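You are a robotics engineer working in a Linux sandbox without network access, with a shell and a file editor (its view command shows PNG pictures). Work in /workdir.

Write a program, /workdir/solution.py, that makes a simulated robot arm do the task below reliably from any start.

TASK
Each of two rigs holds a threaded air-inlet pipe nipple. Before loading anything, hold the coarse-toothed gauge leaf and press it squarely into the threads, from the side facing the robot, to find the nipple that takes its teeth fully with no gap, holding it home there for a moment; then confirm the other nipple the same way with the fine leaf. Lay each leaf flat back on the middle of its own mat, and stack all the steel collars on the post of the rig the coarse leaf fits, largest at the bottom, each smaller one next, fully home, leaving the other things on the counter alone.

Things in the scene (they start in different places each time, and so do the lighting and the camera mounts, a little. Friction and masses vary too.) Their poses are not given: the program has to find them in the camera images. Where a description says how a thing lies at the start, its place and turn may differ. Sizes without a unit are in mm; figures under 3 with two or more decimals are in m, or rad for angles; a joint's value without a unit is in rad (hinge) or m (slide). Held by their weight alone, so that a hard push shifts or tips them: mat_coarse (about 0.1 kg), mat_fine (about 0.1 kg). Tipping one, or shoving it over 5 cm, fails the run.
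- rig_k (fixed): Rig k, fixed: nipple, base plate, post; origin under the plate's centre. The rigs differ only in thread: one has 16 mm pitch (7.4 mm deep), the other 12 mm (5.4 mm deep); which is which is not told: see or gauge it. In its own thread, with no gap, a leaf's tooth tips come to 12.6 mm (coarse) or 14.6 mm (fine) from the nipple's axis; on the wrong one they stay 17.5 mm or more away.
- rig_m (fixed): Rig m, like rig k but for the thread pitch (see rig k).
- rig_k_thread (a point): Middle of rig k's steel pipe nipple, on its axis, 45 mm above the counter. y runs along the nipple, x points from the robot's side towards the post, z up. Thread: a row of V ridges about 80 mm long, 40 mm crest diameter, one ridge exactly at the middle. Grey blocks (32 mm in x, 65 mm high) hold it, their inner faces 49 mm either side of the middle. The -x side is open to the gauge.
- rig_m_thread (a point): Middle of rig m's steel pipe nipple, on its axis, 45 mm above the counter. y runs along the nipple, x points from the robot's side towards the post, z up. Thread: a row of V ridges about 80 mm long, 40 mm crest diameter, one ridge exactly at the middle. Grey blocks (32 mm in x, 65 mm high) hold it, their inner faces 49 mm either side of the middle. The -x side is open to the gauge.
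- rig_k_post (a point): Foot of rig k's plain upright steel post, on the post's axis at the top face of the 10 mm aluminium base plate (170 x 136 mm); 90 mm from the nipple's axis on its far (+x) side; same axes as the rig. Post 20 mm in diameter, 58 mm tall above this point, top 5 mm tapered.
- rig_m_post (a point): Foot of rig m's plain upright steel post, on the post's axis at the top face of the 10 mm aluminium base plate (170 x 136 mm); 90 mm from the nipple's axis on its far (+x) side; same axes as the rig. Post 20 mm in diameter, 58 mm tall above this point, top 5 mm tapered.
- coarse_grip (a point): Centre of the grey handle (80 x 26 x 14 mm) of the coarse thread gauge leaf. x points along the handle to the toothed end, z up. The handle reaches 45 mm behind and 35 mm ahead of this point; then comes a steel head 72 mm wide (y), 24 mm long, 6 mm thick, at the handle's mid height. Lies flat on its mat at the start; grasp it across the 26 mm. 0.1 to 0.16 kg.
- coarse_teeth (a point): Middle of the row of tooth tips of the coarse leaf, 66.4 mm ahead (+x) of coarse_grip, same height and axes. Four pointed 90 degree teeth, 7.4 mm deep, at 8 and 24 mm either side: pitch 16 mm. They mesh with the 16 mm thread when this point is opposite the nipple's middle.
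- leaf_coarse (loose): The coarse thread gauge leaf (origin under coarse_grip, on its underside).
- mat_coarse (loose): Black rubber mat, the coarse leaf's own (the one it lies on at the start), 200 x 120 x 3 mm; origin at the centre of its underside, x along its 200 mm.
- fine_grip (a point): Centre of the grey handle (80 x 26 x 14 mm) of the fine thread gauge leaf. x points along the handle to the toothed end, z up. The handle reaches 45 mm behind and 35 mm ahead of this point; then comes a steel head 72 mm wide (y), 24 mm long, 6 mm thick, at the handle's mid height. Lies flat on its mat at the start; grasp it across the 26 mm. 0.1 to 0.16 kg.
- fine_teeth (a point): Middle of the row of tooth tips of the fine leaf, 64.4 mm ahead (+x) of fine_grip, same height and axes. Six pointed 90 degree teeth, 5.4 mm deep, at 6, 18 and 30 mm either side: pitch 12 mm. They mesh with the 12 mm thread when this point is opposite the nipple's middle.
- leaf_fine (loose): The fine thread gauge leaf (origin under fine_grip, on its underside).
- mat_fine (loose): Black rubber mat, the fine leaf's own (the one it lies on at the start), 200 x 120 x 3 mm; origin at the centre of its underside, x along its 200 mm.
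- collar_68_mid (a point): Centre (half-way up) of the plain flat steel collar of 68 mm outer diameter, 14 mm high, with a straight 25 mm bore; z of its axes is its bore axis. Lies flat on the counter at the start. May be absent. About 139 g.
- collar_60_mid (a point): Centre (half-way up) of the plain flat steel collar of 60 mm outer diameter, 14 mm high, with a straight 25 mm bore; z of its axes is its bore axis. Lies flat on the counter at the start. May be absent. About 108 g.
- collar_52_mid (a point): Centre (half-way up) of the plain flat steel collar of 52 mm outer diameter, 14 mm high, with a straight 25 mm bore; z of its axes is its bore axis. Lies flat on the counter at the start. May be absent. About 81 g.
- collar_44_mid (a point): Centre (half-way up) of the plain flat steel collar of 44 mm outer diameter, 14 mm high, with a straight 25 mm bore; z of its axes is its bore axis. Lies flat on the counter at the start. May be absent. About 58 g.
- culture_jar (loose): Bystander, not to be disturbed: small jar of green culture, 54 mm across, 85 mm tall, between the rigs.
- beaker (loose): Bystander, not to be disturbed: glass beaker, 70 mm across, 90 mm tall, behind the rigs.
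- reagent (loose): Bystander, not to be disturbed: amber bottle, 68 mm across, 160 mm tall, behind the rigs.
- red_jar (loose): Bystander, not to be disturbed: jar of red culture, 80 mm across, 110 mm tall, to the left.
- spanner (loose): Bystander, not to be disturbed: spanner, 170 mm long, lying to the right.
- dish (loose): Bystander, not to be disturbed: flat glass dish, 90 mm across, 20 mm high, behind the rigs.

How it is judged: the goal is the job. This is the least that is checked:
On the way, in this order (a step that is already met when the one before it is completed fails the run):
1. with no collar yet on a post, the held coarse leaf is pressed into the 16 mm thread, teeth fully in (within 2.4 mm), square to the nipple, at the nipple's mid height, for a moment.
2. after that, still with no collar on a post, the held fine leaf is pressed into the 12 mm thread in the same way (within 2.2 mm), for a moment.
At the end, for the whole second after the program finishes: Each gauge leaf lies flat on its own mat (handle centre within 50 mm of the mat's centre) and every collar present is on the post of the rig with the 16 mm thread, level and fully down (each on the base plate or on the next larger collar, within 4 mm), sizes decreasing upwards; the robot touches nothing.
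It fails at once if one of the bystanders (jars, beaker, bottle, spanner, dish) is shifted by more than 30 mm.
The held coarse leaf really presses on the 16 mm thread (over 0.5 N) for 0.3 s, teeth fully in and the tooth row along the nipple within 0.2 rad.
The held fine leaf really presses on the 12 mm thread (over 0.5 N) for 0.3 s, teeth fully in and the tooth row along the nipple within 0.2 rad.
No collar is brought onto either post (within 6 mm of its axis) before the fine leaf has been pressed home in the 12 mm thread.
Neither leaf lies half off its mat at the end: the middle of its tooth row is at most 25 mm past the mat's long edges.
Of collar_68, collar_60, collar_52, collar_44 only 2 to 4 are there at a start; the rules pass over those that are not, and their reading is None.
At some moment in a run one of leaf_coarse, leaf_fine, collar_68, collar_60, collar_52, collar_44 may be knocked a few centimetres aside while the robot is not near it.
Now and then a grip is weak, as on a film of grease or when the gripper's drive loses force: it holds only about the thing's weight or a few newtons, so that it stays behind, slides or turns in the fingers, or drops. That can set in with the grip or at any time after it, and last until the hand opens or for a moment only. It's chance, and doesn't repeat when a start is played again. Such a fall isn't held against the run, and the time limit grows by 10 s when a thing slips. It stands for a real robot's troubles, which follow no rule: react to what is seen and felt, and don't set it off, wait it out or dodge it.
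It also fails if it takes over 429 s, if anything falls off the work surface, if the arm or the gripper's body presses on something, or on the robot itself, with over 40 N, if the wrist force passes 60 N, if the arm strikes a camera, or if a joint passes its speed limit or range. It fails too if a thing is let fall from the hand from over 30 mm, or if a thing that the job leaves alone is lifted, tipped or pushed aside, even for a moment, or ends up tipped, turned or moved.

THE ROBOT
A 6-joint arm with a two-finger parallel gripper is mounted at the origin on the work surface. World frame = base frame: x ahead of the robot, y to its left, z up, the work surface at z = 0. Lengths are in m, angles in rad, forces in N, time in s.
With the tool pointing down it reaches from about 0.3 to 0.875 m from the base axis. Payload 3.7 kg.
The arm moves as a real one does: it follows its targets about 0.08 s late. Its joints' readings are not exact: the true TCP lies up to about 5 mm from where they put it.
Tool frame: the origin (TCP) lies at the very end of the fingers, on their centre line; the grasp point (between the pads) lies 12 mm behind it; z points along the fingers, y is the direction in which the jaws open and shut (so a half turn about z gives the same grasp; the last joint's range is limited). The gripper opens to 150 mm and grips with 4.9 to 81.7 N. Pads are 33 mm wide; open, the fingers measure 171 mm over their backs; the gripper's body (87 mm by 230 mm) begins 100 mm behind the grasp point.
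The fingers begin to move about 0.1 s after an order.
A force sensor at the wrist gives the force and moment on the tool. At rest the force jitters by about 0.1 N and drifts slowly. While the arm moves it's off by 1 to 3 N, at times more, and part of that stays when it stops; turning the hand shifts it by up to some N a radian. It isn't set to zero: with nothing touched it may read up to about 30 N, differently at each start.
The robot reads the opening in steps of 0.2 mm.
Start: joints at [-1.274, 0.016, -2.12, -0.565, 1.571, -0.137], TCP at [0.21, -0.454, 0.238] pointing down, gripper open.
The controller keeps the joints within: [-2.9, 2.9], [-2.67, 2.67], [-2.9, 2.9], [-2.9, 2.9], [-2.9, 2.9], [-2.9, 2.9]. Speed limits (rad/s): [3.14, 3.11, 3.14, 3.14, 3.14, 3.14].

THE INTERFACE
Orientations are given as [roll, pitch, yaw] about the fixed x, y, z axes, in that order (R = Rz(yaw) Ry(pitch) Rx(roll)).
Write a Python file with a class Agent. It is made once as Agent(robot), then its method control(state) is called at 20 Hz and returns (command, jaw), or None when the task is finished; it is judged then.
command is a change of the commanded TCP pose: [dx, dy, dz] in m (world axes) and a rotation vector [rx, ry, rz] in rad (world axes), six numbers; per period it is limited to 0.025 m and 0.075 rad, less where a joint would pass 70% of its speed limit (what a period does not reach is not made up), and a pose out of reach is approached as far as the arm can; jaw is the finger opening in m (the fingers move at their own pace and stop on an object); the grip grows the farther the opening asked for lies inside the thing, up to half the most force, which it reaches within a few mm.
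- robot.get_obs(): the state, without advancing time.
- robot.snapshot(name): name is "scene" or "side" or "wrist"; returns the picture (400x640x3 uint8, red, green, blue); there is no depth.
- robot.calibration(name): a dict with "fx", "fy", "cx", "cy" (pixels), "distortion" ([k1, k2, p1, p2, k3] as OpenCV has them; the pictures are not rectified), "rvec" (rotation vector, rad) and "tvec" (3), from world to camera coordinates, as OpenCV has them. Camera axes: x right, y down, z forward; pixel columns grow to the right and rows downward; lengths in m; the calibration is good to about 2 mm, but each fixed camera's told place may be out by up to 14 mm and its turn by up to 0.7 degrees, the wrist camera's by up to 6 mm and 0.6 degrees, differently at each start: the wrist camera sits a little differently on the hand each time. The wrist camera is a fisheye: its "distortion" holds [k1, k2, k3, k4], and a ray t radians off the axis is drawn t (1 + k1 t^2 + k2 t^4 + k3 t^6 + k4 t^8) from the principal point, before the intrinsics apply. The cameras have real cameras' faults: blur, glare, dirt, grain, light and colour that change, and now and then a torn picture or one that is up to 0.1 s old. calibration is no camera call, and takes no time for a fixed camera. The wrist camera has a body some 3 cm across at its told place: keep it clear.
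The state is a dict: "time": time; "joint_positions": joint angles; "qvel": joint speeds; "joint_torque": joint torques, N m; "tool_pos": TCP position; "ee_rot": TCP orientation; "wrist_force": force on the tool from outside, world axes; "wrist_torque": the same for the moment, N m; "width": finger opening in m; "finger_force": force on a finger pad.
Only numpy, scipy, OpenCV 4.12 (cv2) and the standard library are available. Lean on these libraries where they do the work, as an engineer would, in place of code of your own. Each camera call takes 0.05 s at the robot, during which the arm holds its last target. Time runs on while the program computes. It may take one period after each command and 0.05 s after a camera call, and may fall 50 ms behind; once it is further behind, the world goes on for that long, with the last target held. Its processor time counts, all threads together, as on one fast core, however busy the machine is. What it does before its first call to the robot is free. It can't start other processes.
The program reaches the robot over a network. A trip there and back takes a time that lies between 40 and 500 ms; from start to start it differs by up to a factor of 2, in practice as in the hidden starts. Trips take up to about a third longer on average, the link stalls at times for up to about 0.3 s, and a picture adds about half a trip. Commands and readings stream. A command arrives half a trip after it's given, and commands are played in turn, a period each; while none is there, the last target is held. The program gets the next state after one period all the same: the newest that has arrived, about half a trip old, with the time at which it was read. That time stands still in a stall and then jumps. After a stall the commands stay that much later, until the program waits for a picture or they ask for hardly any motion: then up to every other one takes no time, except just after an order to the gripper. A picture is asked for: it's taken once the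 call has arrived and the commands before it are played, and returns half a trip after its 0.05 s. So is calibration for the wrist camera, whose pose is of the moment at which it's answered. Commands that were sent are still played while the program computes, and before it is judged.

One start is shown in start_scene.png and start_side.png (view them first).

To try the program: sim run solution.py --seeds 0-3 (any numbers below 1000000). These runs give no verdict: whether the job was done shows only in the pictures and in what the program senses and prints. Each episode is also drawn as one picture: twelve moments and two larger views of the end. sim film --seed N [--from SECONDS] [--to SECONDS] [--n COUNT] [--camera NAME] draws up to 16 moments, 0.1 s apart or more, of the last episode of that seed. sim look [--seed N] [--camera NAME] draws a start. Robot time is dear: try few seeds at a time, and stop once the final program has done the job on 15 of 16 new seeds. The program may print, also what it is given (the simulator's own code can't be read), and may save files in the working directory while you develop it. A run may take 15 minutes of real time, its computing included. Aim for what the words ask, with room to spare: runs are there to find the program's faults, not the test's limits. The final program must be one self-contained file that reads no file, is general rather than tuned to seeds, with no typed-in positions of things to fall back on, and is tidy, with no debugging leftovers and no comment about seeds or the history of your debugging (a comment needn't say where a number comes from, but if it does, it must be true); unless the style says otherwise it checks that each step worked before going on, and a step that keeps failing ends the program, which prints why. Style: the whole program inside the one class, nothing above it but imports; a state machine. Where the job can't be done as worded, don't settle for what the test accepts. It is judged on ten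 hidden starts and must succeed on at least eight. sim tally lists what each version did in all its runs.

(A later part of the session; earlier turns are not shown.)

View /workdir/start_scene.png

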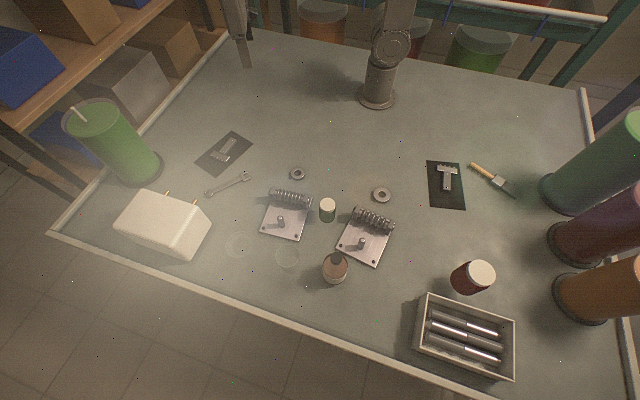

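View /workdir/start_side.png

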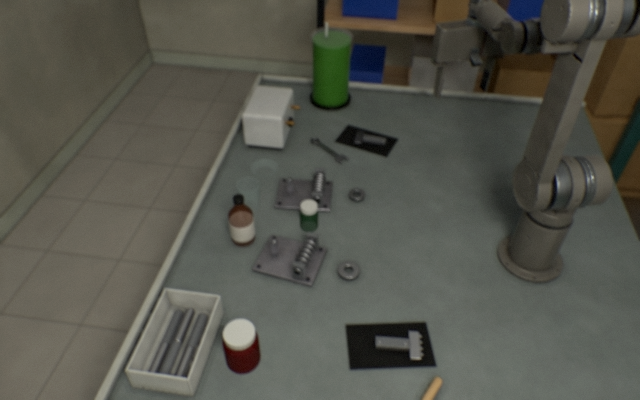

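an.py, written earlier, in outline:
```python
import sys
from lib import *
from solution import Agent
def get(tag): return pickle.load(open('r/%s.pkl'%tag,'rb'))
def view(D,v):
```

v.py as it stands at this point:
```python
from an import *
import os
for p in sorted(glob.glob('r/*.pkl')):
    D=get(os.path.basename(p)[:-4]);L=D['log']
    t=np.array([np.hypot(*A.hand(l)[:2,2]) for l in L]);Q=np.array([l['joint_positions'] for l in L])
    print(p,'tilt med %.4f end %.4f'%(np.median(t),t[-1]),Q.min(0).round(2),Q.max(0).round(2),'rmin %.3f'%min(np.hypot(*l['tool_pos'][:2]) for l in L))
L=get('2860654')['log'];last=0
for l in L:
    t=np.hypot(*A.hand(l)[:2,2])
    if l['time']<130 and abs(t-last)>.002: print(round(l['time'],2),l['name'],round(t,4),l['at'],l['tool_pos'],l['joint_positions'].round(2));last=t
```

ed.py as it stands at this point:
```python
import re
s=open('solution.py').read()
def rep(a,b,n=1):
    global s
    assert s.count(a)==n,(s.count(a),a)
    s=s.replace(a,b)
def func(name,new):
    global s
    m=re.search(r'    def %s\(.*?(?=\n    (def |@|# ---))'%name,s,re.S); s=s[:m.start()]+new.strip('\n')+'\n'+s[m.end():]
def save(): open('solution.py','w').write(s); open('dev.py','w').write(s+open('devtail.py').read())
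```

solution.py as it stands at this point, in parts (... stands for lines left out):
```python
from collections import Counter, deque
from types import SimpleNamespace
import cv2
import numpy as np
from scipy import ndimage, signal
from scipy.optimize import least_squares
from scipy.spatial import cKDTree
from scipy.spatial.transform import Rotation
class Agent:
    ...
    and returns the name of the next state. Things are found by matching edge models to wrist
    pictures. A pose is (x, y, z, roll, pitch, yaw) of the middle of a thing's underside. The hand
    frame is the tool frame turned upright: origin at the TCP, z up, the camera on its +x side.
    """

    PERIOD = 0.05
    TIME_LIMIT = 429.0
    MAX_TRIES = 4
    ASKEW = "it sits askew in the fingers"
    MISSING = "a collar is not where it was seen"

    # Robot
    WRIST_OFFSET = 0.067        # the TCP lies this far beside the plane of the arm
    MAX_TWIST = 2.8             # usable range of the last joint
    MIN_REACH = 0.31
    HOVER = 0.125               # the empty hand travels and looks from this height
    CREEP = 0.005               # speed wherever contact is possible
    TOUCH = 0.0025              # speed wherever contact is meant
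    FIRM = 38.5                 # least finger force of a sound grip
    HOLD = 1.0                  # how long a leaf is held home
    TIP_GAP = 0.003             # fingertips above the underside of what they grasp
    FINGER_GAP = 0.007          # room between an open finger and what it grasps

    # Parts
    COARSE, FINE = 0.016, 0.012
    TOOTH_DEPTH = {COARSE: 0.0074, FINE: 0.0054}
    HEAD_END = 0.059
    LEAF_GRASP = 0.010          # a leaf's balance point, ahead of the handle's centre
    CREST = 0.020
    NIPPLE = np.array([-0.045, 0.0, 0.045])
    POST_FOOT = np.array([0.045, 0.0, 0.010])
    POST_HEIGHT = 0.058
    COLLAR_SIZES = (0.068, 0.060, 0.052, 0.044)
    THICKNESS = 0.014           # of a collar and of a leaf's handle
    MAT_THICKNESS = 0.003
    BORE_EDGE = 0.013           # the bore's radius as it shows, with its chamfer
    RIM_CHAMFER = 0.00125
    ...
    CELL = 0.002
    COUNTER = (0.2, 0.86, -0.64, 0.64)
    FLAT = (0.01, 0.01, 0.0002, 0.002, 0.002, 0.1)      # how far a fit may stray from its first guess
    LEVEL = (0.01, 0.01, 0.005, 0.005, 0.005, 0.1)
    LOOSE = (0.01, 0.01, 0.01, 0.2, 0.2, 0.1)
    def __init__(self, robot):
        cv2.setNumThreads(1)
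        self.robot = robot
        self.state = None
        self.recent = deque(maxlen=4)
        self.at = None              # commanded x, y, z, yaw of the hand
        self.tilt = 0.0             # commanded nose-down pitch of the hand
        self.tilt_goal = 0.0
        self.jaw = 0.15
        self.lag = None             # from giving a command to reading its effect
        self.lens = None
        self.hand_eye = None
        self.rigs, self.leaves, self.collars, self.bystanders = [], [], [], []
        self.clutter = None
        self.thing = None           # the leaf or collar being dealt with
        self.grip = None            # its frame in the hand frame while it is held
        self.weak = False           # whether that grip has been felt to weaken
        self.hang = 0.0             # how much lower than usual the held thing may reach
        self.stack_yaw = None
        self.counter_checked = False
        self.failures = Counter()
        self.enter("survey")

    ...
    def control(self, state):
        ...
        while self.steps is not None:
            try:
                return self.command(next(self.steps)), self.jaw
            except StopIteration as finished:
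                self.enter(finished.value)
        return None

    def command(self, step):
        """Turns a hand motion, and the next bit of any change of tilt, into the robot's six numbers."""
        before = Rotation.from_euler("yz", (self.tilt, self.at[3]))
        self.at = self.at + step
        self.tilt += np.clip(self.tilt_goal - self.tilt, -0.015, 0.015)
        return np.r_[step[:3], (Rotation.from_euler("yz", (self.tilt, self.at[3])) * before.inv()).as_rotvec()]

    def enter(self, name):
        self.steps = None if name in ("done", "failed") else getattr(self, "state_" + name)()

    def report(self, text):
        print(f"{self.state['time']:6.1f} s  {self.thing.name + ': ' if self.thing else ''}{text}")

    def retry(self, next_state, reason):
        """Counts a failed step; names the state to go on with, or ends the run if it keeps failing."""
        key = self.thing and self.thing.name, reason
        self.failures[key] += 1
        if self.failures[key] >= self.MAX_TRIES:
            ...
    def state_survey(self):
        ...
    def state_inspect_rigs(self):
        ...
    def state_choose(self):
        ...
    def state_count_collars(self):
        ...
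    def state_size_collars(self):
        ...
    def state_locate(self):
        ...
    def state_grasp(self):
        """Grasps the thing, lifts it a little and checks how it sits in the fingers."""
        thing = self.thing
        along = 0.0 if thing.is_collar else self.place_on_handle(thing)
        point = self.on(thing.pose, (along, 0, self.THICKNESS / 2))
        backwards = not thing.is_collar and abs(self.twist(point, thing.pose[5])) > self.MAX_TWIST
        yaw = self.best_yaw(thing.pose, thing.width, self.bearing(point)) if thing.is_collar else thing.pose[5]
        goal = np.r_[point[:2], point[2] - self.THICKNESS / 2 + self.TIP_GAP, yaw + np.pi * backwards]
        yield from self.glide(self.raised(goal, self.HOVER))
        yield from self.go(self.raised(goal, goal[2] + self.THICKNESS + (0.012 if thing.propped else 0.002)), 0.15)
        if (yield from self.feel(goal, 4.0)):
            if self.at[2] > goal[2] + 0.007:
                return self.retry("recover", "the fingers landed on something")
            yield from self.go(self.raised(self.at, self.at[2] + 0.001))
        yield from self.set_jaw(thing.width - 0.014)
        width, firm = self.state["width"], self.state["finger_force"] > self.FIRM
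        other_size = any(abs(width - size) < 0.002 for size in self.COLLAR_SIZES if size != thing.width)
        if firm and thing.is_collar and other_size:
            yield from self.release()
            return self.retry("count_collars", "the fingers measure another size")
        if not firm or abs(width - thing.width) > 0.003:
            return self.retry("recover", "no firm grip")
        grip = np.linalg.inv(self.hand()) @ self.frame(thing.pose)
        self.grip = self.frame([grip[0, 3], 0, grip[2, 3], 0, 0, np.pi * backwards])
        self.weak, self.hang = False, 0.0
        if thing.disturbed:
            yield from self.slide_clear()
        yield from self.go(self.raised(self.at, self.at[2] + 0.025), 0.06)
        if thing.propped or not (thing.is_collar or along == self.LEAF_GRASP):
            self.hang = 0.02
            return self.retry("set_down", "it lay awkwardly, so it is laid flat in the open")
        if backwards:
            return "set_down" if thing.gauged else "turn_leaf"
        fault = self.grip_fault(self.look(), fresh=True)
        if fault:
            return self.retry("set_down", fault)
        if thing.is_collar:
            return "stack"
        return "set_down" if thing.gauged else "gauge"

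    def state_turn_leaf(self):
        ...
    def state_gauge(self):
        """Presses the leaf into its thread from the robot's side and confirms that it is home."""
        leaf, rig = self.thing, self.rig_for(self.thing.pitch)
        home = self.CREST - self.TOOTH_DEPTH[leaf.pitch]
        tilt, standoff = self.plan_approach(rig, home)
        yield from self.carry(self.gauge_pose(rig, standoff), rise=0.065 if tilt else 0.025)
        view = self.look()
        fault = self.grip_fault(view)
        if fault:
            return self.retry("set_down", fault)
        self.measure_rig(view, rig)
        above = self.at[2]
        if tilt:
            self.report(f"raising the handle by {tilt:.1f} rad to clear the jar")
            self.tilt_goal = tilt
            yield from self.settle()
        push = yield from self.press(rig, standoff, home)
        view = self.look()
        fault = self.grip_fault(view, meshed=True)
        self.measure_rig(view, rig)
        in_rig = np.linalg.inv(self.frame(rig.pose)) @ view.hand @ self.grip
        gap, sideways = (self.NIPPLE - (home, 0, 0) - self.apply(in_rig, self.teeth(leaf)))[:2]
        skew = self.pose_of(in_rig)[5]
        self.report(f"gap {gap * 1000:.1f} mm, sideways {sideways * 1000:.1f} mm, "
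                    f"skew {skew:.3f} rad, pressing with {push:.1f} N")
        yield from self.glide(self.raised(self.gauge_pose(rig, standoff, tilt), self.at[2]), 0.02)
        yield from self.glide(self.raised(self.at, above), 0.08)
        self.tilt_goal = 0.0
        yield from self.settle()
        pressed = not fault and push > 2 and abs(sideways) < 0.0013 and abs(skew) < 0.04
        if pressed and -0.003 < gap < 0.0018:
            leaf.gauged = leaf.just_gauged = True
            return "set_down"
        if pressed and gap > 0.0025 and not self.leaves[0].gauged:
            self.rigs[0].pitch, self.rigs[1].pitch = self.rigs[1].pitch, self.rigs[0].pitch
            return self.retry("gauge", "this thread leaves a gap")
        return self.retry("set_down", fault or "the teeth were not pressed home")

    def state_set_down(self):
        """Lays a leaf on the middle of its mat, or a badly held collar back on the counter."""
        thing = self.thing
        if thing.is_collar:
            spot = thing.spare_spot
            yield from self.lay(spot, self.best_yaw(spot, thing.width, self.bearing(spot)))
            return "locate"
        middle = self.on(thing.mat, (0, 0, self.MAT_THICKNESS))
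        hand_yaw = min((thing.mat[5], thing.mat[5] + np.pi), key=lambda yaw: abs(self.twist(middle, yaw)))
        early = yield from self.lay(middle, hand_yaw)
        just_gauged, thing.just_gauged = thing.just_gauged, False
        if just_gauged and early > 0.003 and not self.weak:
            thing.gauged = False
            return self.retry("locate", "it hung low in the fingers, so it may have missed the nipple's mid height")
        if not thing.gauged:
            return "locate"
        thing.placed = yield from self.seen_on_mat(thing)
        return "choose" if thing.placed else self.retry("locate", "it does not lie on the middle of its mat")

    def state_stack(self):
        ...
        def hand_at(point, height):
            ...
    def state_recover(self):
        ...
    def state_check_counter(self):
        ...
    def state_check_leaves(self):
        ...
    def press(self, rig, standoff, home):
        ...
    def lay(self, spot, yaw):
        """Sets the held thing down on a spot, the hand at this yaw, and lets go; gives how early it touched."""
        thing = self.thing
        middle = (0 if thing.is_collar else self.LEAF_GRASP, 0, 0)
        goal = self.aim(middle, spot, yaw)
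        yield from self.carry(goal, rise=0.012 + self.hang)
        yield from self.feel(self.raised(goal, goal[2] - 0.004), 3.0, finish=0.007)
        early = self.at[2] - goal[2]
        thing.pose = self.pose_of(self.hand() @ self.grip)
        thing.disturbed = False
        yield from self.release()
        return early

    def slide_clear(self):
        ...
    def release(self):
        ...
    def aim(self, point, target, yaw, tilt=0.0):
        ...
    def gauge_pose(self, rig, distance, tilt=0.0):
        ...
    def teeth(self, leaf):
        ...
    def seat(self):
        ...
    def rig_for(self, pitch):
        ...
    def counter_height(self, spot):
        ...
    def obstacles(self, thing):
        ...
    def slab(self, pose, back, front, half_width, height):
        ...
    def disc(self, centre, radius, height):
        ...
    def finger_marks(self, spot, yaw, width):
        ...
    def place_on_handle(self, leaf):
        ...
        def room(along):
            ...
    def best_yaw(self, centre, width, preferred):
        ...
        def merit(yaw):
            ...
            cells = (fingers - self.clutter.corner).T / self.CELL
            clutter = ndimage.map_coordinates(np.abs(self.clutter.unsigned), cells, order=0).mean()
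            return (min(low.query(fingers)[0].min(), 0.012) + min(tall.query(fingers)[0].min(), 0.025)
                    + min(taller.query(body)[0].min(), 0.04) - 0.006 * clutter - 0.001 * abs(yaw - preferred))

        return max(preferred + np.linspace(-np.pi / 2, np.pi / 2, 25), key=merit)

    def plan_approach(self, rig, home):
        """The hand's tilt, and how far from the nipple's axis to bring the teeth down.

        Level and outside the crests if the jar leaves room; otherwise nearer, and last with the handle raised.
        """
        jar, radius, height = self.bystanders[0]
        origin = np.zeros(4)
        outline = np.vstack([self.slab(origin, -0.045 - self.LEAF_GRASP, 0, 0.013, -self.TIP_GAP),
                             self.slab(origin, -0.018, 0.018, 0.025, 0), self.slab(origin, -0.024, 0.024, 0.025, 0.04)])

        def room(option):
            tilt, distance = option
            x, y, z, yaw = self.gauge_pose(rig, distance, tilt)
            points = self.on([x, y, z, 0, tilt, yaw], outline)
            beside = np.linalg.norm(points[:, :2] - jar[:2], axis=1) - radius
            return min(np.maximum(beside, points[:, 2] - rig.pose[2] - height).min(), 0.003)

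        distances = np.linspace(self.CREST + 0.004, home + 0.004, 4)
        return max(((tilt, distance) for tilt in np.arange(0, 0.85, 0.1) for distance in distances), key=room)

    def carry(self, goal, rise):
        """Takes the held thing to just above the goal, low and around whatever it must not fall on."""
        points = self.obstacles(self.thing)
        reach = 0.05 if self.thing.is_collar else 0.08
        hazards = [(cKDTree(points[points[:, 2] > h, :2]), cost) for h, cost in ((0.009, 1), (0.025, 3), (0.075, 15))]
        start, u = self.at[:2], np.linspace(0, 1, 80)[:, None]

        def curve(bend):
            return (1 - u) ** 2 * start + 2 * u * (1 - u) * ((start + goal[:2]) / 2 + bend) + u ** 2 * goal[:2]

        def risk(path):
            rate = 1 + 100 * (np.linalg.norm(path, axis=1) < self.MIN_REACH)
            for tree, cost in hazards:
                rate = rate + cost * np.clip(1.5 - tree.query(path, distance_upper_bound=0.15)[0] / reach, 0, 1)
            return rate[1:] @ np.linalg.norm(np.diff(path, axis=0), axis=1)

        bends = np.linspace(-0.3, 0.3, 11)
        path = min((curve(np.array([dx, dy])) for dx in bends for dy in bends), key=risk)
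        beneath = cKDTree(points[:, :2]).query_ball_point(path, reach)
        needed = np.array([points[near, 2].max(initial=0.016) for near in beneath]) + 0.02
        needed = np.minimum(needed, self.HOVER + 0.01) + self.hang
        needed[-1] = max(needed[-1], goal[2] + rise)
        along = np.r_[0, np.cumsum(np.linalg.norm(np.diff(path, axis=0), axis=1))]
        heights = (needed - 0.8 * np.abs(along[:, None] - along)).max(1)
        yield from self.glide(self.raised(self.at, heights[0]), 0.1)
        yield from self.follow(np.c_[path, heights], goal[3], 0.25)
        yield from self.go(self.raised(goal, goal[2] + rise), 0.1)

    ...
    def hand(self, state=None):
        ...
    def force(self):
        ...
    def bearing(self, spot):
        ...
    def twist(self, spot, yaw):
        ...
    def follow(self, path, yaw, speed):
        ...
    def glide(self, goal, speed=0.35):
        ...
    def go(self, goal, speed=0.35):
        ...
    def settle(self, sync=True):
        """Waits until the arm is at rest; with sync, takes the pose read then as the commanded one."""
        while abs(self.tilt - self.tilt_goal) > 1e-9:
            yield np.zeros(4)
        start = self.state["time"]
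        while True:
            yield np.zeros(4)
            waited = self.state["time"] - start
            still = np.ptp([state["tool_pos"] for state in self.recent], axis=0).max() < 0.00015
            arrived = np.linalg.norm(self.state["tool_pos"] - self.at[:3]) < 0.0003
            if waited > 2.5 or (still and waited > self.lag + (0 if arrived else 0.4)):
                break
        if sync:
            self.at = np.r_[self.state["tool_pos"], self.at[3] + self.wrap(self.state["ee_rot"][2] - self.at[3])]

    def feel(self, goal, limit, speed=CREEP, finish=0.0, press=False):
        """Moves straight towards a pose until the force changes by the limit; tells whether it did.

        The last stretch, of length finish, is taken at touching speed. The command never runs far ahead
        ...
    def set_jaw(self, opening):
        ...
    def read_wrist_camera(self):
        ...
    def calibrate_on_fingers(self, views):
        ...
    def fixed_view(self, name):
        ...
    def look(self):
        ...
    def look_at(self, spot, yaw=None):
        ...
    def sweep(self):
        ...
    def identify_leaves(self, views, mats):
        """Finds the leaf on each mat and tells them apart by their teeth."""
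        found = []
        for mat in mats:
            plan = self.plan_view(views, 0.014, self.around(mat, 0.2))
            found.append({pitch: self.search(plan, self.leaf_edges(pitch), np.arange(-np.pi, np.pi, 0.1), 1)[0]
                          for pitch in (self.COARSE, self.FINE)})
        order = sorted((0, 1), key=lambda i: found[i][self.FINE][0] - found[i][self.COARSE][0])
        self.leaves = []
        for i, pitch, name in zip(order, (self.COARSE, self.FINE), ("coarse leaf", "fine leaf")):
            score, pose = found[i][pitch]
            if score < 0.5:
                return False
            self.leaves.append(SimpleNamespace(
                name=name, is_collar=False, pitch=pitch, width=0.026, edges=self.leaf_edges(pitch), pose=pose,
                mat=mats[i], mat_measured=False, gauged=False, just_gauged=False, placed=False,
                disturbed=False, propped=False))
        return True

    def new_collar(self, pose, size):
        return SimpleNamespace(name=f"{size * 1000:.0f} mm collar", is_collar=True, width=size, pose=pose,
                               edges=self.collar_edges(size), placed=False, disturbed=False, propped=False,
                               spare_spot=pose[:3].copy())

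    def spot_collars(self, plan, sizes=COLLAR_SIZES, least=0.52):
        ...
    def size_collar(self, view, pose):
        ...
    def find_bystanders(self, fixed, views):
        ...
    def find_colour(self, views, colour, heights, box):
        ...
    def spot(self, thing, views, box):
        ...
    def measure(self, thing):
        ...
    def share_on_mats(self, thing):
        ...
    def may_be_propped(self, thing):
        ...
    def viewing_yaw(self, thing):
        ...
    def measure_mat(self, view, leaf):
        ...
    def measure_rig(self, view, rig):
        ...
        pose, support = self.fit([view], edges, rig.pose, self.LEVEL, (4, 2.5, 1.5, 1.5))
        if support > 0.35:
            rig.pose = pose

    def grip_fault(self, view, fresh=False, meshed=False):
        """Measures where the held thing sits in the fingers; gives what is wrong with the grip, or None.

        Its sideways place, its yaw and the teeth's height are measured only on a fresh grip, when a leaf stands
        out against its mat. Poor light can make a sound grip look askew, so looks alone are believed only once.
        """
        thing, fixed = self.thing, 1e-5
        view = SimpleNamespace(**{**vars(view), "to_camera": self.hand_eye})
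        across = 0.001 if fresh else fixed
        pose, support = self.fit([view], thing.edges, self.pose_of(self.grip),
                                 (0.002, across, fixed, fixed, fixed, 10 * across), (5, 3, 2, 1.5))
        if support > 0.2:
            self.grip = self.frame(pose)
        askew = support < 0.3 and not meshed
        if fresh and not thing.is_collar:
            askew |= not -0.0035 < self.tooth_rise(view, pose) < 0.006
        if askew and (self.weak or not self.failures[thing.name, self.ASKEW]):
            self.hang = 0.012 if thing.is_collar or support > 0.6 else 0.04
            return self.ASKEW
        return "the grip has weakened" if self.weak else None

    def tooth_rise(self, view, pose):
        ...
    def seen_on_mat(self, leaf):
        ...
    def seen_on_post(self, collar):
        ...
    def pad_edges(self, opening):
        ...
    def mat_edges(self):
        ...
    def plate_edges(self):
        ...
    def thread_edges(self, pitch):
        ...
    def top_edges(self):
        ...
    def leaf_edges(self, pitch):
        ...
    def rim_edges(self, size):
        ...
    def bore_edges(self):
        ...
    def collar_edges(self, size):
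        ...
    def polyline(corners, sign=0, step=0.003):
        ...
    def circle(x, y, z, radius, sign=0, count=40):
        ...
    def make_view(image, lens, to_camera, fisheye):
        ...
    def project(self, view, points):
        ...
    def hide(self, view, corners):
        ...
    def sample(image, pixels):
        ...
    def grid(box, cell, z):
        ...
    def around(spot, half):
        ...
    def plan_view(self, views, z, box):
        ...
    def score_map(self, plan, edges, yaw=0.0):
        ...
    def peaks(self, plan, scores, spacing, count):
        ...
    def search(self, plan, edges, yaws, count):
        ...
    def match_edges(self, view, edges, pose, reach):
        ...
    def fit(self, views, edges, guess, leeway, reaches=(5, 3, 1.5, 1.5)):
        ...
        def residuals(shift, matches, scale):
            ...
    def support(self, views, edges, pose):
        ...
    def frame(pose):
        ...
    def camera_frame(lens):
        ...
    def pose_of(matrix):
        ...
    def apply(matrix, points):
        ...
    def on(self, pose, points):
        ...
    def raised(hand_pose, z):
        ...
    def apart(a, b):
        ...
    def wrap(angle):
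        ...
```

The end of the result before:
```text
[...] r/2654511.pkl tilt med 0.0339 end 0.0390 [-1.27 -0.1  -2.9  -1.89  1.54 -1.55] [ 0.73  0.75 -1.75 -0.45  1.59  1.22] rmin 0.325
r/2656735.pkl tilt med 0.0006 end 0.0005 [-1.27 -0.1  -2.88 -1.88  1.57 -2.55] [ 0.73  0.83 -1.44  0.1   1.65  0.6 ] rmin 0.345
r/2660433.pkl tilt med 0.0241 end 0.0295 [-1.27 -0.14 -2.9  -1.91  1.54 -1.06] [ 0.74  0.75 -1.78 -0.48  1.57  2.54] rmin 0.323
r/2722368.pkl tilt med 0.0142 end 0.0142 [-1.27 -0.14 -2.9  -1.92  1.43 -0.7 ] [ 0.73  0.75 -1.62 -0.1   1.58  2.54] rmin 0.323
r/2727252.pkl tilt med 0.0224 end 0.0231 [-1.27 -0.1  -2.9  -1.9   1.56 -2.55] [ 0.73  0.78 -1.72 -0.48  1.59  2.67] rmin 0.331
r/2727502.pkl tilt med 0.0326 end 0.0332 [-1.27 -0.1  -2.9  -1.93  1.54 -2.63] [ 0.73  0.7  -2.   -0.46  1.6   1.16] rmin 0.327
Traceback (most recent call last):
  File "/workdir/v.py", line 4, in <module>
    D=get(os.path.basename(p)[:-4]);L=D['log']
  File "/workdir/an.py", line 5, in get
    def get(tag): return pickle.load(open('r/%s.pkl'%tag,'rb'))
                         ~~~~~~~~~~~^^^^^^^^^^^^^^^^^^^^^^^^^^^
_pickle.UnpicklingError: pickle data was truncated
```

```bash
cd /workdir; rm r/2746004.pkl; cat > v.py <<'E'
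from an import *
import os
from scipy.optimize import least_squares
X=[]
for p in sorted(glob.glob('r/*.pkl'))[:12]:
    X+=[np.r_[np.hypot(*l['tool_pos'][:2]),l['tool_pos'][2],l['joint_positions'][2]] for l in get(os.path.basename(p)[:-4])['log'][::5] if np.hypot(*A.hand(l)[:2,2])<.003]
X=np.array(X)
def q3(x,r,z): return -np.arccos(np.clip(((np.sqrt(r*r-.067**2)-x[0])**2+(z-x[1])**2-x[2]**2-x[3]**2)/(2*x[2]*x[3]),-1,1))+x[4]
s=least_squares(lambda x:q3(x,X[:,0],X[:,1])-X[:,2],[0,0,.45,.4,0]);print(s.x,np.abs(s.fun).max())
r=np.arange(.2,.5,.001)
for z in (0,.02,.036,.06,.09,.125,.16,.25): print(z,[r[np.argmax(q3(s.x,r,z)>lim)].round(3) for lim in(-2.9,-2.85,-2.8)])
L=get('2860654')['log'];last=0
for l in L:
    t=np.hypot(*A.hand(l)[:2,2])
    if l['time']<130 and abs(t-last)>.003: print(round(l['time'],2),l['name'],round(t,4),l['at'],l['tool_pos'],l['joint_positions'].round(2));last=t
E
python3 v.py
```

```text
[ 0.2124 -0.0021  0.3267  0.4159 -0.0006] 0.0035763880138404147
0 [np.float64(0.345), np.float64(0.359), np.float64(0.373)]
0.02 [np.float64(0.344), np.float64(0.357), np.float64(0.371)]
0.036 [np.float64(0.34), np.float64(0.354), np.float64(0.368)]
0.06 [np.float64(0.329), np.float64(0.344), np.float64(0.36)]
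0.09 [np.float64(0.306), np.float64(0.325), np.float64(0.343)]
0.125 [np.float64(0.2), np.float64(0.279), np.float64(0.307)]
0.16 [np.float64(0.2), np.float64(0.2), np.float64(0.2)]
0.25 [np.float64(0.2), np.float64(0.2), np.float64(0.2)]
25.13 grasp 0.0033 [ 0.4231 -0.2925  0.0814 -3.2798] [ 0.4242 -0.2933  0.1212] [-0.74  0.3  -2.28 -1.    1.57  2.54]
25.48 grasp 0.0001 [ 0.4231 -0.2925  0.0373 -3.2798] [ 0.4233 -0.2925  0.0819] [-0.74  0.4  -2.31 -1.15  1.57  2.54]
25.73 grasp 0.0033 [ 0.4231 -0.2925  0.024  -3.2798] [ 0.4227 -0.2919  0.0484] [-0.74  0.51 -2.34 -1.27  1.57  2.54]
26.38 grasp 0.0002 [ 0.4231 -0.2925  0.024  -3.2798] [ 0.4232 -0.2924  0.0238] [-0.74  0.59 -2.35 -1.36  1.57  2.54]
34.94 gauge 0.0055 [ 0.3332 -0.0171  0.036  -1.3277] [ 0.3277 -0.0829  0.0355] [-0.45  0.58 -2.9  -1.9   1.57  1.4 ]
35.89 gauge 0.0087 [ 0.4352  0.0774  0.0718 -0.282 ] [0.4065 0.0606 0.0427] [-0.02  0.46 -2.65 -1.53  1.57  0.55]
35.99 recover 0.0056 [ 0.4394  0.079   0.0754 -0.2503] [0.4181 0.0662 0.0532] [-0.    0.41 -2.61 -1.45  1.57  0.48]
47.13 grasp 0.0093 [ 0.3756  0.0452  0.0216 -0.8064] [0.3749 0.0451 0.0211] [-0.06  0.6  -2.77 -1.79  1.57  0.75]
47.33 grasp 0.0058 [ 0.3756  0.0452  0.0216 -0.8064] [0.376  0.0451 0.0215] [-0.06  0.6  -2.77 -1.79  1.57  0.75]
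54.86 gauge 0.0092 [ 0.3785  0.0465  0.036  -0.7859] [0.3747 0.0453 0.0305] [-0.06  0.54 -2.76 -1.72  1.57  0.75]
55.05 gauge 0.0053 [ 0.3973  0.055   0.0387 -0.6482] [0.376  0.0452 0.036 ] [-0.06  0.51 -2.76 -1.69  1.57  0.75]
55.31 gauge 0.0083 [ 0.4272  0.0686  0.065  -0.3925] [0.3886 0.051  0.0354] [-0.04  0.5  -2.71 -1.63  1.57  0.67]
55.4 gauge 0.0116 [ 0.4396  0.0742  0.0759 -0.2882] [0.3977 0.0557 0.0385] [-0.03  0.47 -2.68 -1.57  1.57  0.6 ]
55.55 gauge 0.0067 [ 0.4565  0.0819  0.0877 -0.1527] [0.4168 0.0638 0.0552] [-0.01  0.4  -2.61 -1.44  1.57  0.47]
59.67 set_down 0.0151 [ 0.3231 -0.1127  0.036  -0.1266] [0.3343 0.0077 0.0353] [-0.18  0.57 -2.9  -1.89  1.56 -0.2 ]
59.88 set_down 0.0119 [ 0.3377 -0.1567  0.036  -0.1341] [ 0.3315 -0.0387  0.0415] [-0.32  0.53 -2.9  -1.85  1.56 -0.27]
60.02 set_down 0.0163 [ 0.3509 -0.1862  0.036  -0.1236] [ 0.3288 -0.0728  0.0404] [-0.41  0.52 -2.88 -1.82  1.56 -0.32]
60.53 set_down 0.0133 [ 0.3915 -0.2577  0.036  -0.0582] [ 0.364  -0.1865  0.0412] [-0.63  0.46 -2.66 -1.54  1.56 -0.51]
69.72 set_down 0.0163 [ 0.4051 -0.2776  0.0798 -0.0322] [ 0.4046 -0.2768  0.0328] [-0.73  0.53 -2.41 -1.36  1.56 -0.7 ]
70.23 locate 0.0131 [ 0.4043 -0.2778  0.125  -0.032 ] [ 0.4058 -0.2779  0.1039] [-0.73  0.3  -2.35 -1.08  1.56 -0.7 ]
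74.28 grasp 0.0162 [ 0.4045 -0.2774  0.0238 -0.0326] [ 0.404  -0.2764  0.0265] [-0.73  0.56 -2.41 -1.39  1.56 -0.7 ]
75.28 grasp 0.0132 [ 0.4047 -0.2772  0.0217 -0.0322] [ 0.405  -0.2775  0.024 ] [-0.73  0.57 -2.41 -1.41  1.56 -0.7 ]
82.96 gauge 0.0198 [ 0.3229 -0.0166  0.036  -0.0057] [ 0.3193 -0.0981  0.0355] [-0.5   0.56 -2.9  -1.87  1.56 -0.38]
82.99 gauge 0.024 [ 0.3273 -0.0054  0.036   0.0126] [ 0.3187 -0.0903  0.0353] [-0.47  0.56 -2.9  -1.87  1.56 -0.37]
83.19 gauge 0.021 [0.3544 0.0328 0.036  0.0627] [ 0.3276 -0.0444  0.0404] [-0.33  0.52 -2.9  -1.83  1.56 -0.29]
83.3 gauge 0.0255 [0.3715 0.0471 0.036  0.0704] [ 0.332  -0.0183  0.0394] [-0.25  0.51 -2.89 -1.8   1.56 -0.25]
83.66 gauge 0.0222 [0.425  0.0749 0.0586 0.0338] [0.3829 0.0462 0.04  ] [-0.05  0.46 -2.72 -1.58  1.56 -0.12]
83.81 gauge 0.0261 [0.4418 0.0807 0.0728 0.0097] [0.4081 0.0618 0.0412] [-0.01  0.45 -2.63 -1.48  1.57 -0.08]
83.99 gauge 0.0227 [ 0.4588  0.0856  0.0868 -0.017 ] [0.4337 0.0724 0.0612] [ 0.01  0.38 -2.53 -1.32  1.57 -0.02]
84.39 gauge 0.019 [ 0.4722  0.0889  0.0843 -0.0332] [0.4727 0.0842 0.0916] [ 0.04  0.32 -2.39 -1.12  1.57  0.06]
84.54 gauge 0.0223 [ 0.4722  0.0889  0.0752 -0.0332] [0.4803 0.0861 0.0907] [ 0.04  0.33 -2.36 -1.1   1.57  0.07]
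85.0 gauge 0.0261 [ 0.4722  0.0889  0.0669 -0.0332] [0.4816 0.0865 0.0721] [ 0.04  0.39 -2.37 -1.17  1.57  0.07]
85.9 gauge 0.023 [ 0.4722  0.0889  0.0669 -0.0332] [0.4823 0.0867 0.0705] [ 0.04  0.4  -2.37 -1.18  1.57  0.07]
100.8 gauge 0.0196 [ 0.4718  0.0898  0.067  -0.0347] [0.4727 0.0899 0.0667] [ 0.05  0.4  -2.41 -1.22  1.57  0.08]
101.19 gauge 0.0227 [ 0.4718  0.0898  0.067  -0.0347] [0.4719 0.0899 0.0671] [ 0.05  0.4  -2.41 -1.21  1.57  0.08]
101.75 set_down 0.0276 [ 0.4719  0.0899  0.0863 -0.0346] [0.4705 0.0898 0.0669] [ 0.05  0.4  -2.41 -1.21  1.57  0.08]
102.0 set_down 0.0223 [ 0.4659  0.0884  0.087  -0.0272] [0.4721 0.0899 0.0831] [ 0.05  0.35 -2.39 -1.15  1.57  0.08]
102.58 set_down 0.0192 [0.4065 0.0676 0.043  0.0554] [0.4471 0.0832 0.0788] [ 0.03  0.33 -2.48 -1.21  1.57  0.03]
103.05 set_down 0.0257 [0.334  0.0081 0.036  0.0335] [0.3882 0.0588 0.0355] [-0.02  0.47 -2.69 -1.57  1.57 -0.09]
103.2 set_down 0.0217 [ 0.3194 -0.0246  0.036  -0.0184] [0.3629 0.0407 0.0364] [-0.07  0.49 -2.78 -1.68  1.56 -0.14]
103.4 set_down 0.0274 [ 0.3141 -0.0729  0.036  -0.0893] [0.3323 0.0065 0.036 ] [-0.18  0.54 -2.89 -1.83  1.56 -0.21]
103.45 set_down 0.0348 [ 0.315  -0.085   0.036  -0.1028] [ 0.3272 -0.0036  0.0355] [-0.21  0.54 -2.9  -1.83  1.56 -0.23]
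103.59 set_down 0.0301 [ 0.3215 -0.1204  0.036  -0.1288] [ 0.3253 -0.037   0.0395] [-0.31  0.51 -2.9  -1.81  1.56 -0.28]
103.74 set_down 0.0342 [ 0.332  -0.1534  0.036  -0.1353] [ 0.3216 -0.0729  0.039 ] [-0.42  0.5  -2.89 -1.79  1.56 -0.33]
104.15 set_down 0.0312 [ 0.3664 -0.2264  0.036  -0.0974] [ 0.3451 -0.1659  0.0395] [-0.62  0.45 -2.72 -1.57  1.55 -0.48]
105.55 set_down 0.0342 [ 0.4012 -0.283   0.0199 -0.0315] [ 0.4092 -0.2827  0.0226] [-0.73  0.57 -2.37 -1.35  1.55 -0.7 ]
106.49 set_down 0.0304 [ 0.4012 -0.283   0.0199 -0.0315] [ 0.4097 -0.2839  0.0235] [-0.73  0.57 -2.38 -1.35  1.55 -0.7 ]
112.39 set_down 0.0346 [ 0.4015 -0.2831  0.078  -0.0315] [ 0.4009 -0.2823  0.0277] [-0.74  0.54 -2.39 -1.34  1.55 -0.71]
112.84 set_down 0.0312 [ 0.4015 -0.2831  0.125  -0.0315] [ 0.4018 -0.2831  0.0918] [-0.74  0.34 -2.35 -1.1   1.55 -0.71]
113.44 set_down 0.0344 [ 0.3568 -0.2549  0.125  -0.5731] [ 0.3916 -0.2755  0.1239] [-0.74  0.22 -2.34 -0.96  1.55 -0.59]
115.27 locate 0.0314 [ 0.3421 -0.2295  0.1248 -0.7402] [ 0.3415 -0.245   0.1251] [-0.78  0.1  -2.5  -1.    1.57 -0.02]
116.42 locate 0.0284 [ 0.3552  0.0856  0.1249 -0.0335] [ 0.3508 -0.0293  0.1258] [-0.28 -0.06 -2.67 -1.01  1.57  0.05]
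118.04 locate 0.0315 [0.366  0.3477 0.125  0.4584] [0.3658 0.3474 0.1252] [ 0.62  0.26 -2.27 -0.93  1.57  0.16]
120.89 grasp 0.0347 [0.4166 0.3952 0.0243 0.4917] [0.4157 0.3947 0.0354] [ 0.64  0.6  -2.13 -1.12  1.57  0.15]
121.97 grasp 0.0316 [0.4165 0.3953 0.0224 0.4921] [0.4165 0.3953 0.0242] [ 0.64  0.63 -2.13 -1.16  1.57  0.15]
129.73 gauge 0.0351 [0.5133 0.2216 0.0874 0.3175] [0.4845 0.2739 0.041 ] [ 0.39  0.56 -2.18 -1.13  1.57  0.03]
129.98 gauge 0.0314 [0.5394 0.1674 0.0874 0.2623] [0.5054 0.236  0.0763] [ 0.32  0.47 -2.16 -1.03  1.57 -0.01]
```

```bash
cd /workdir; cat > e8.py <<'E'
from ed import *
rep("    MAX_TRIES = 4\n","    MAX_TRIES = 5\n")
rep("FIRM = 38.5 ","FIRM = 40.0 ")
rep("    MIN_REACH = 0.31\n","    MIN_REACH = 0.31            # nearest the upright hand may come to the base at hover height\n    LOW_REACH = 0.365           # the same at counter height, where the elbow's range ends sooner\n")
rep("        self.tilt_goal = 0.0\n        self.jaw = 0.15\n","        self.tilt_goal = 0.0\n        self.off_level = np.zeros(3)    # rotation still to be made up to bring the hand to that pitch\n        self.jaw = 0.15\n")
func('command','''
    def command(self, step):
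        """Turns a hand motion, and the next bit of any tilting or levelling, into the robot's six numbers."""
        before = self.attitude()
        self.at = self.at + step
        self.tilt += np.clip(self.tilt_goal - self.tilt, -0.015, 0.015)
        levelling = np.clip(self.off_level, -0.005, 0.005)
        self.off_level = self.off_level - levelling
        return np.r_[step[:3], (self.attitude() * before.inv()).as_rotvec() + levelling]

    def attitude(self):
        return Rotation.from_euler("yz", (self.tilt, self.at[3]))
''')
rep("""        while abs(self.tilt - self.tilt_goal) > 1e-9:
""","""        while abs(self.tilt - self.tilt_goal) > 1e-9 or self.off_level.any():
""")
rep('''with sync, takes the pose read then as the commanded one."""''','''with sync, takes the pose read as the commanded one and levels the hand."""''')
rep("""self.wrap(self.state["ee_rot"][2] - self.at[3])]
""","""self.wrap(self.state["ee_rot"][2] - self.at[3])]
            error = (self.attitude() * Rotation.from_matrix(self.hand()[:3, :3]).inv()).as_rotvec()
            if np.linalg.norm(error) > 0.003:
                self.off_level = error
                yield from self.settle(sync=False)
""")
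rep("rate = 1 + 100 * (np.linalg.norm(path, axis=1) < self.MIN_REACH)","rate = 1 + 5000 * np.clip(self.LOW_REACH + 0.005 - np.linalg.norm(path, axis=1), 0, None)")
rep("bends = np.linspace(-0.3, 0.3, 11)","bends = np.linspace(-0.3, 0.3, 15)")
# grasp near the base
rep("""        yaw = self.best_yaw(thing.pose, thing.width, self.bearing(point)) if thing.is_collar else thing.pose[5]
        goal = np.r_[point[:2], point[2] - self.THICKNESS / 2 + self.TIP_GAP, yaw + np.pi * backwards]
        yield from self.glide(self.raised(goal, self.HOVER))
""","""        yaw, tilt = self.collar_attitude(thing) if thing.is_collar else (thing.pose[5] + np.pi * backwards, 0.0)
        goal = np.r_[point[:2], point[2] - self.THICKNESS / 2 + self.TIP_GAP + 0.012 * tilt, yaw]
        yield from self.glide(self.raised(goal, self.HOVER))
        if tilt:
            self.tilt_goal = tilt
            yield from self.settle()
""")
rep("self.frame([grip[0, 3], 0, grip[2, 3], 0, 0, np.pi * backwards])","self.frame([grip[0, 3], 0, grip[2, 3], 0, -tilt, np.pi * backwards])")
rep("if thing.propped or not (thing.is_collar or along == self.LEAF_GRASP):","if thing.propped or tilt or not (thing.is_collar or along == self.LEAF_GRASP):")
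rep("goal = self.aim(middle, spot, yaw)","goal = self.aim(middle, spot, yaw, self.tilt)")
rep("            spot = thing.spare_spot\n","            spot = self.free_spot(thing)\n")
rep("a badly held collar back on the counter","a badly held collar on a free spot of the counter")
import ed,re
ed.s,n=re.subn(r", propped=False,\n\s+spare_spot=pose\[:3\]\.copy\(\)\)",", propped=False)",ed.s); assert n==1
rep("""    def plan_approach(self""",'''    def collar_attitude(self, collar):
        """The hand's yaw and tilt for grasping a collar; near the base it leans outwards to spare the elbow."""
        short = self.LOW_REACH - np.linalg.norm(collar.pose[:2])
        if short > 0.01:
            return self.bearing(collar.pose), min(short / 0.3, 0.4)
        return self.best_yaw(collar.pose, collar.width, self.bearing(collar.pose)), 0.0

    def free_spot(self, collar):
        """The nearest spot on the counter, within easy reach, that has room for a collar and the fingers."""
        angles = np.linspace(-0.6, 0.6, 31)
        spots = np.vstack([(self.LOW_REACH + out) * np.c_[np.cos(angles), np.sin(angles)] for out in (0.025, 0.05, 0.075)])
        room = np.minimum(cKDTree(self.obstacles(collar)[:, :2]).query(spots)[0], collar.width / 2 + 0.025)
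        spot = spots[np.argmax(room - 0.01 * np.linalg.norm(spots - self.at[:2], axis=1))]
        return np.r_[spot, self.counter_height(spot)]

    def plan_approach(self''')
rep("""        if support > 0.2:
            self.grip = self.frame(pose)
""","""        slid = abs(pose[0] - self.grip[0, 3]) > 0.0025 and support > 0.4
        if not (slid or self.weak):
            pose[0] = self.grip[0, 3]
        if support > 0.2:
            self.grip = self.frame(pose)
""")
rep("""        Its sideways place, its yaw and the teeth's height are measured only on a fresh grip, when a leaf stands
        out against its mat. Poor light can make a sound grip look askew, so looks alone are believed only once.""",
"""        Its sideways place, its yaw and the teeth's height are measured only on a fresh grip, when a leaf stands
        out against its mat; its lengthways place stays as grasped unless it has slid. Poor light can make a
        sound grip look askew, so looks alone are believed only once for each thing.""")
rep("""        if support > 0.2:
            self.grip = self.frame(pose)
        askew = support < 0.3 and not meshed
        if fresh and not thing.is_collar:
            askew |= not -0.0035 < self.tooth_rise(view, pose) < 0.006
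""","""        if support > 0.2:
            self.grip = self.frame(pose)
""")
rep("""        slid = abs(pose[0]""","""        askew = support < 0.3 and not meshed
        if fresh and not thing.is_collar:
            askew |= not -0.0035 < self.tooth_rise(view, pose) < 0.006
        slid = abs(pose[0]""")
save()
E
python3 e8.py && grep -n "spare" solution.py; cat > inj2.py <<'E'

Dev = Agent
class Agent(Dev):
    """lays the first collar near the base once, with a leaning hand, to test picking it up there"""
    def state_grasp(s):
        if s.thing.is_collar and not getattr(s,'moved',0):
            s.moved=1; s.forced=True
            r=yield from super().state_grasp()
            s.forced=False
            if r!='set_down': s.moved=0; return r
            spot=np.array([.315,0.03,s.counter_height((.315,0))]); s.hang=0.
            goal=s.aim((0,0,0),spot,s.bearing(spot),s.tilt)
            yield from s.glide(s.raised(s.at,.125)); yield from s.go(s.raised(goal,.125)); yield from s.go(s.raised(goal,goal[2]+.012),.1)
            yield from s.feel(s.raised(goal,goal[2]-.004),3.,finish=.007); s.thing.pose[:3]=spot; print('INJECT near base',s.state['joint_positions'].round(2))
            yield from s.release(); return 'locate'
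        return (yield from super().state_grasp())
    def collar_attitude(s,c):
        return (s.bearing(c.pose),.18) if getattr(s,'forced',0) else super().collar_attitude(c)
E
cat dev.py inj2.py > devi.py; (sim run devi.py --seeds 9,110,5)
```

```text
380:        """Makes sure, if there is time to spare, that no collar is left on the counter."""
542:        """The hand's yaw and tilt for grasping a collar; near the base it leans outwards to spare the elbow."""
seed 9: ran (265.92 s, 3.86 s of it while the program computed)
  peaks (forces smoothed over 0.04 s; joint_speed as a share of its limit): {'wrist_N': 20.95, 'joint_speed': 0.4}
  printed:
      50.5 s  coarse leaf: gap -0.1 mm, sideways 0.2 mm, skew -0.000 rad, pressing with 6.7 N
      84.0 s  fine leaf: raising the handle by 0.5 rad to clear the jar
     101.4 s  fine leaf: gap 0.3 mm, sideways -0.2 mm, skew 0.002 rad, pressing with 6.8 N
     135.0 s  collars to stack: [68, 44]
     150.6 s  68 mm collar: it lay awkwardly, so it is laid flat in the open
    INJECT near base [-0.12  0.49 -2.79 -1.54  1.57 -0.  ]
     174.9 s  68 mm collar: it lay awkwardly, so it is laid flat in the open
     214.0 s  68 mm collar: let go 0.9 mm above its seat
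     243.8 s  44 mm collar: let go 0.9 mm above its seat
     263.8 s  finished
    log 3306428 lag 0.3
seed 110: ran (265.68 s, 4.03 s of it while the program computed)
  peaks (forces smoothed over 0.04 s; joint_speed as a share of its limit): {'wrist_N': 20.0, 'joint_speed': 0.38}
  printed:
      51.9 s  coarse leaf: gap -1.3 mm, sideways 0.1 mm, skew -0.001 rad, pressing with 7.6 N
      99.7 s  fine leaf: gap 0.5 mm, sideways -0.1 mm, skew 0.000 rad, pressing with 7.7 N
     133.3 s  collars to stack: [60, 44]
     149.1 s  60 mm collar: it lay awkwardly, so it is laid flat in the open
    INJECT near base [-0.12  0.49 -2.79 -1.54  1.57 -0.  ]
     172.2 s  60 mm collar: it lay awkwardly, so it is laid flat in the open
     214.5 s  60 mm collar: let go 0.5 mm above its seat
     243.6 s  44 mm collar: let go 0.2 mm above its seat
     263.5 s  finished
    log 3306994 lag 0.3
seed 5: ran (324.73 s, 4.15 s of it while the program computed)
  peaks (forces smoothed over 0.04 s; joint_speed as a share of its limit): {'wrist_N': 23.64, 'joint_speed': 0.39}
  printed:
      42.3 s  coarse leaf: turned on its mat to bring it within the wrist's range
      74.6 s  coarse leaf: gap 0.2 mm, sideways 0.1 mm, skew 0.000 rad, pressing with 6.9 N
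     103.2 s  fine leaf: no firm grip
     132.3 s  fine leaf: gap 0.8 mm, sideways 0.1 mm, skew 0.001 rad, pressing with 6.6 N
     167.5 s  collars to stack: [68, 44]
     183.8 s  68 mm collar: it lay awkwardly, so it is laid flat in the open
    INJECT near base [-0.12  0.49 -2.79 -1.54  1.57 -0.  ]
     208.9 s  68 mm collar: it lay awkwardly, so it is laid flat in the open
     233.8 s  68 mm collar: the grip has weakened
     269.1 s  68 mm collar: let go 0.2 mm above its seat
     301.7 s  44 mm collar: let go -0.6 mm above its seat
     322.4 s  finished
    log 3328860 lag 0.3
seed 5 drawn, picture: /workdir/pics/film_35_5.png
seed 9 drawn, picture: /workdir/pics/film_35_9.png
seed 110 drawn, picture: /workdir/pics/film_35_110.png
3 run
```

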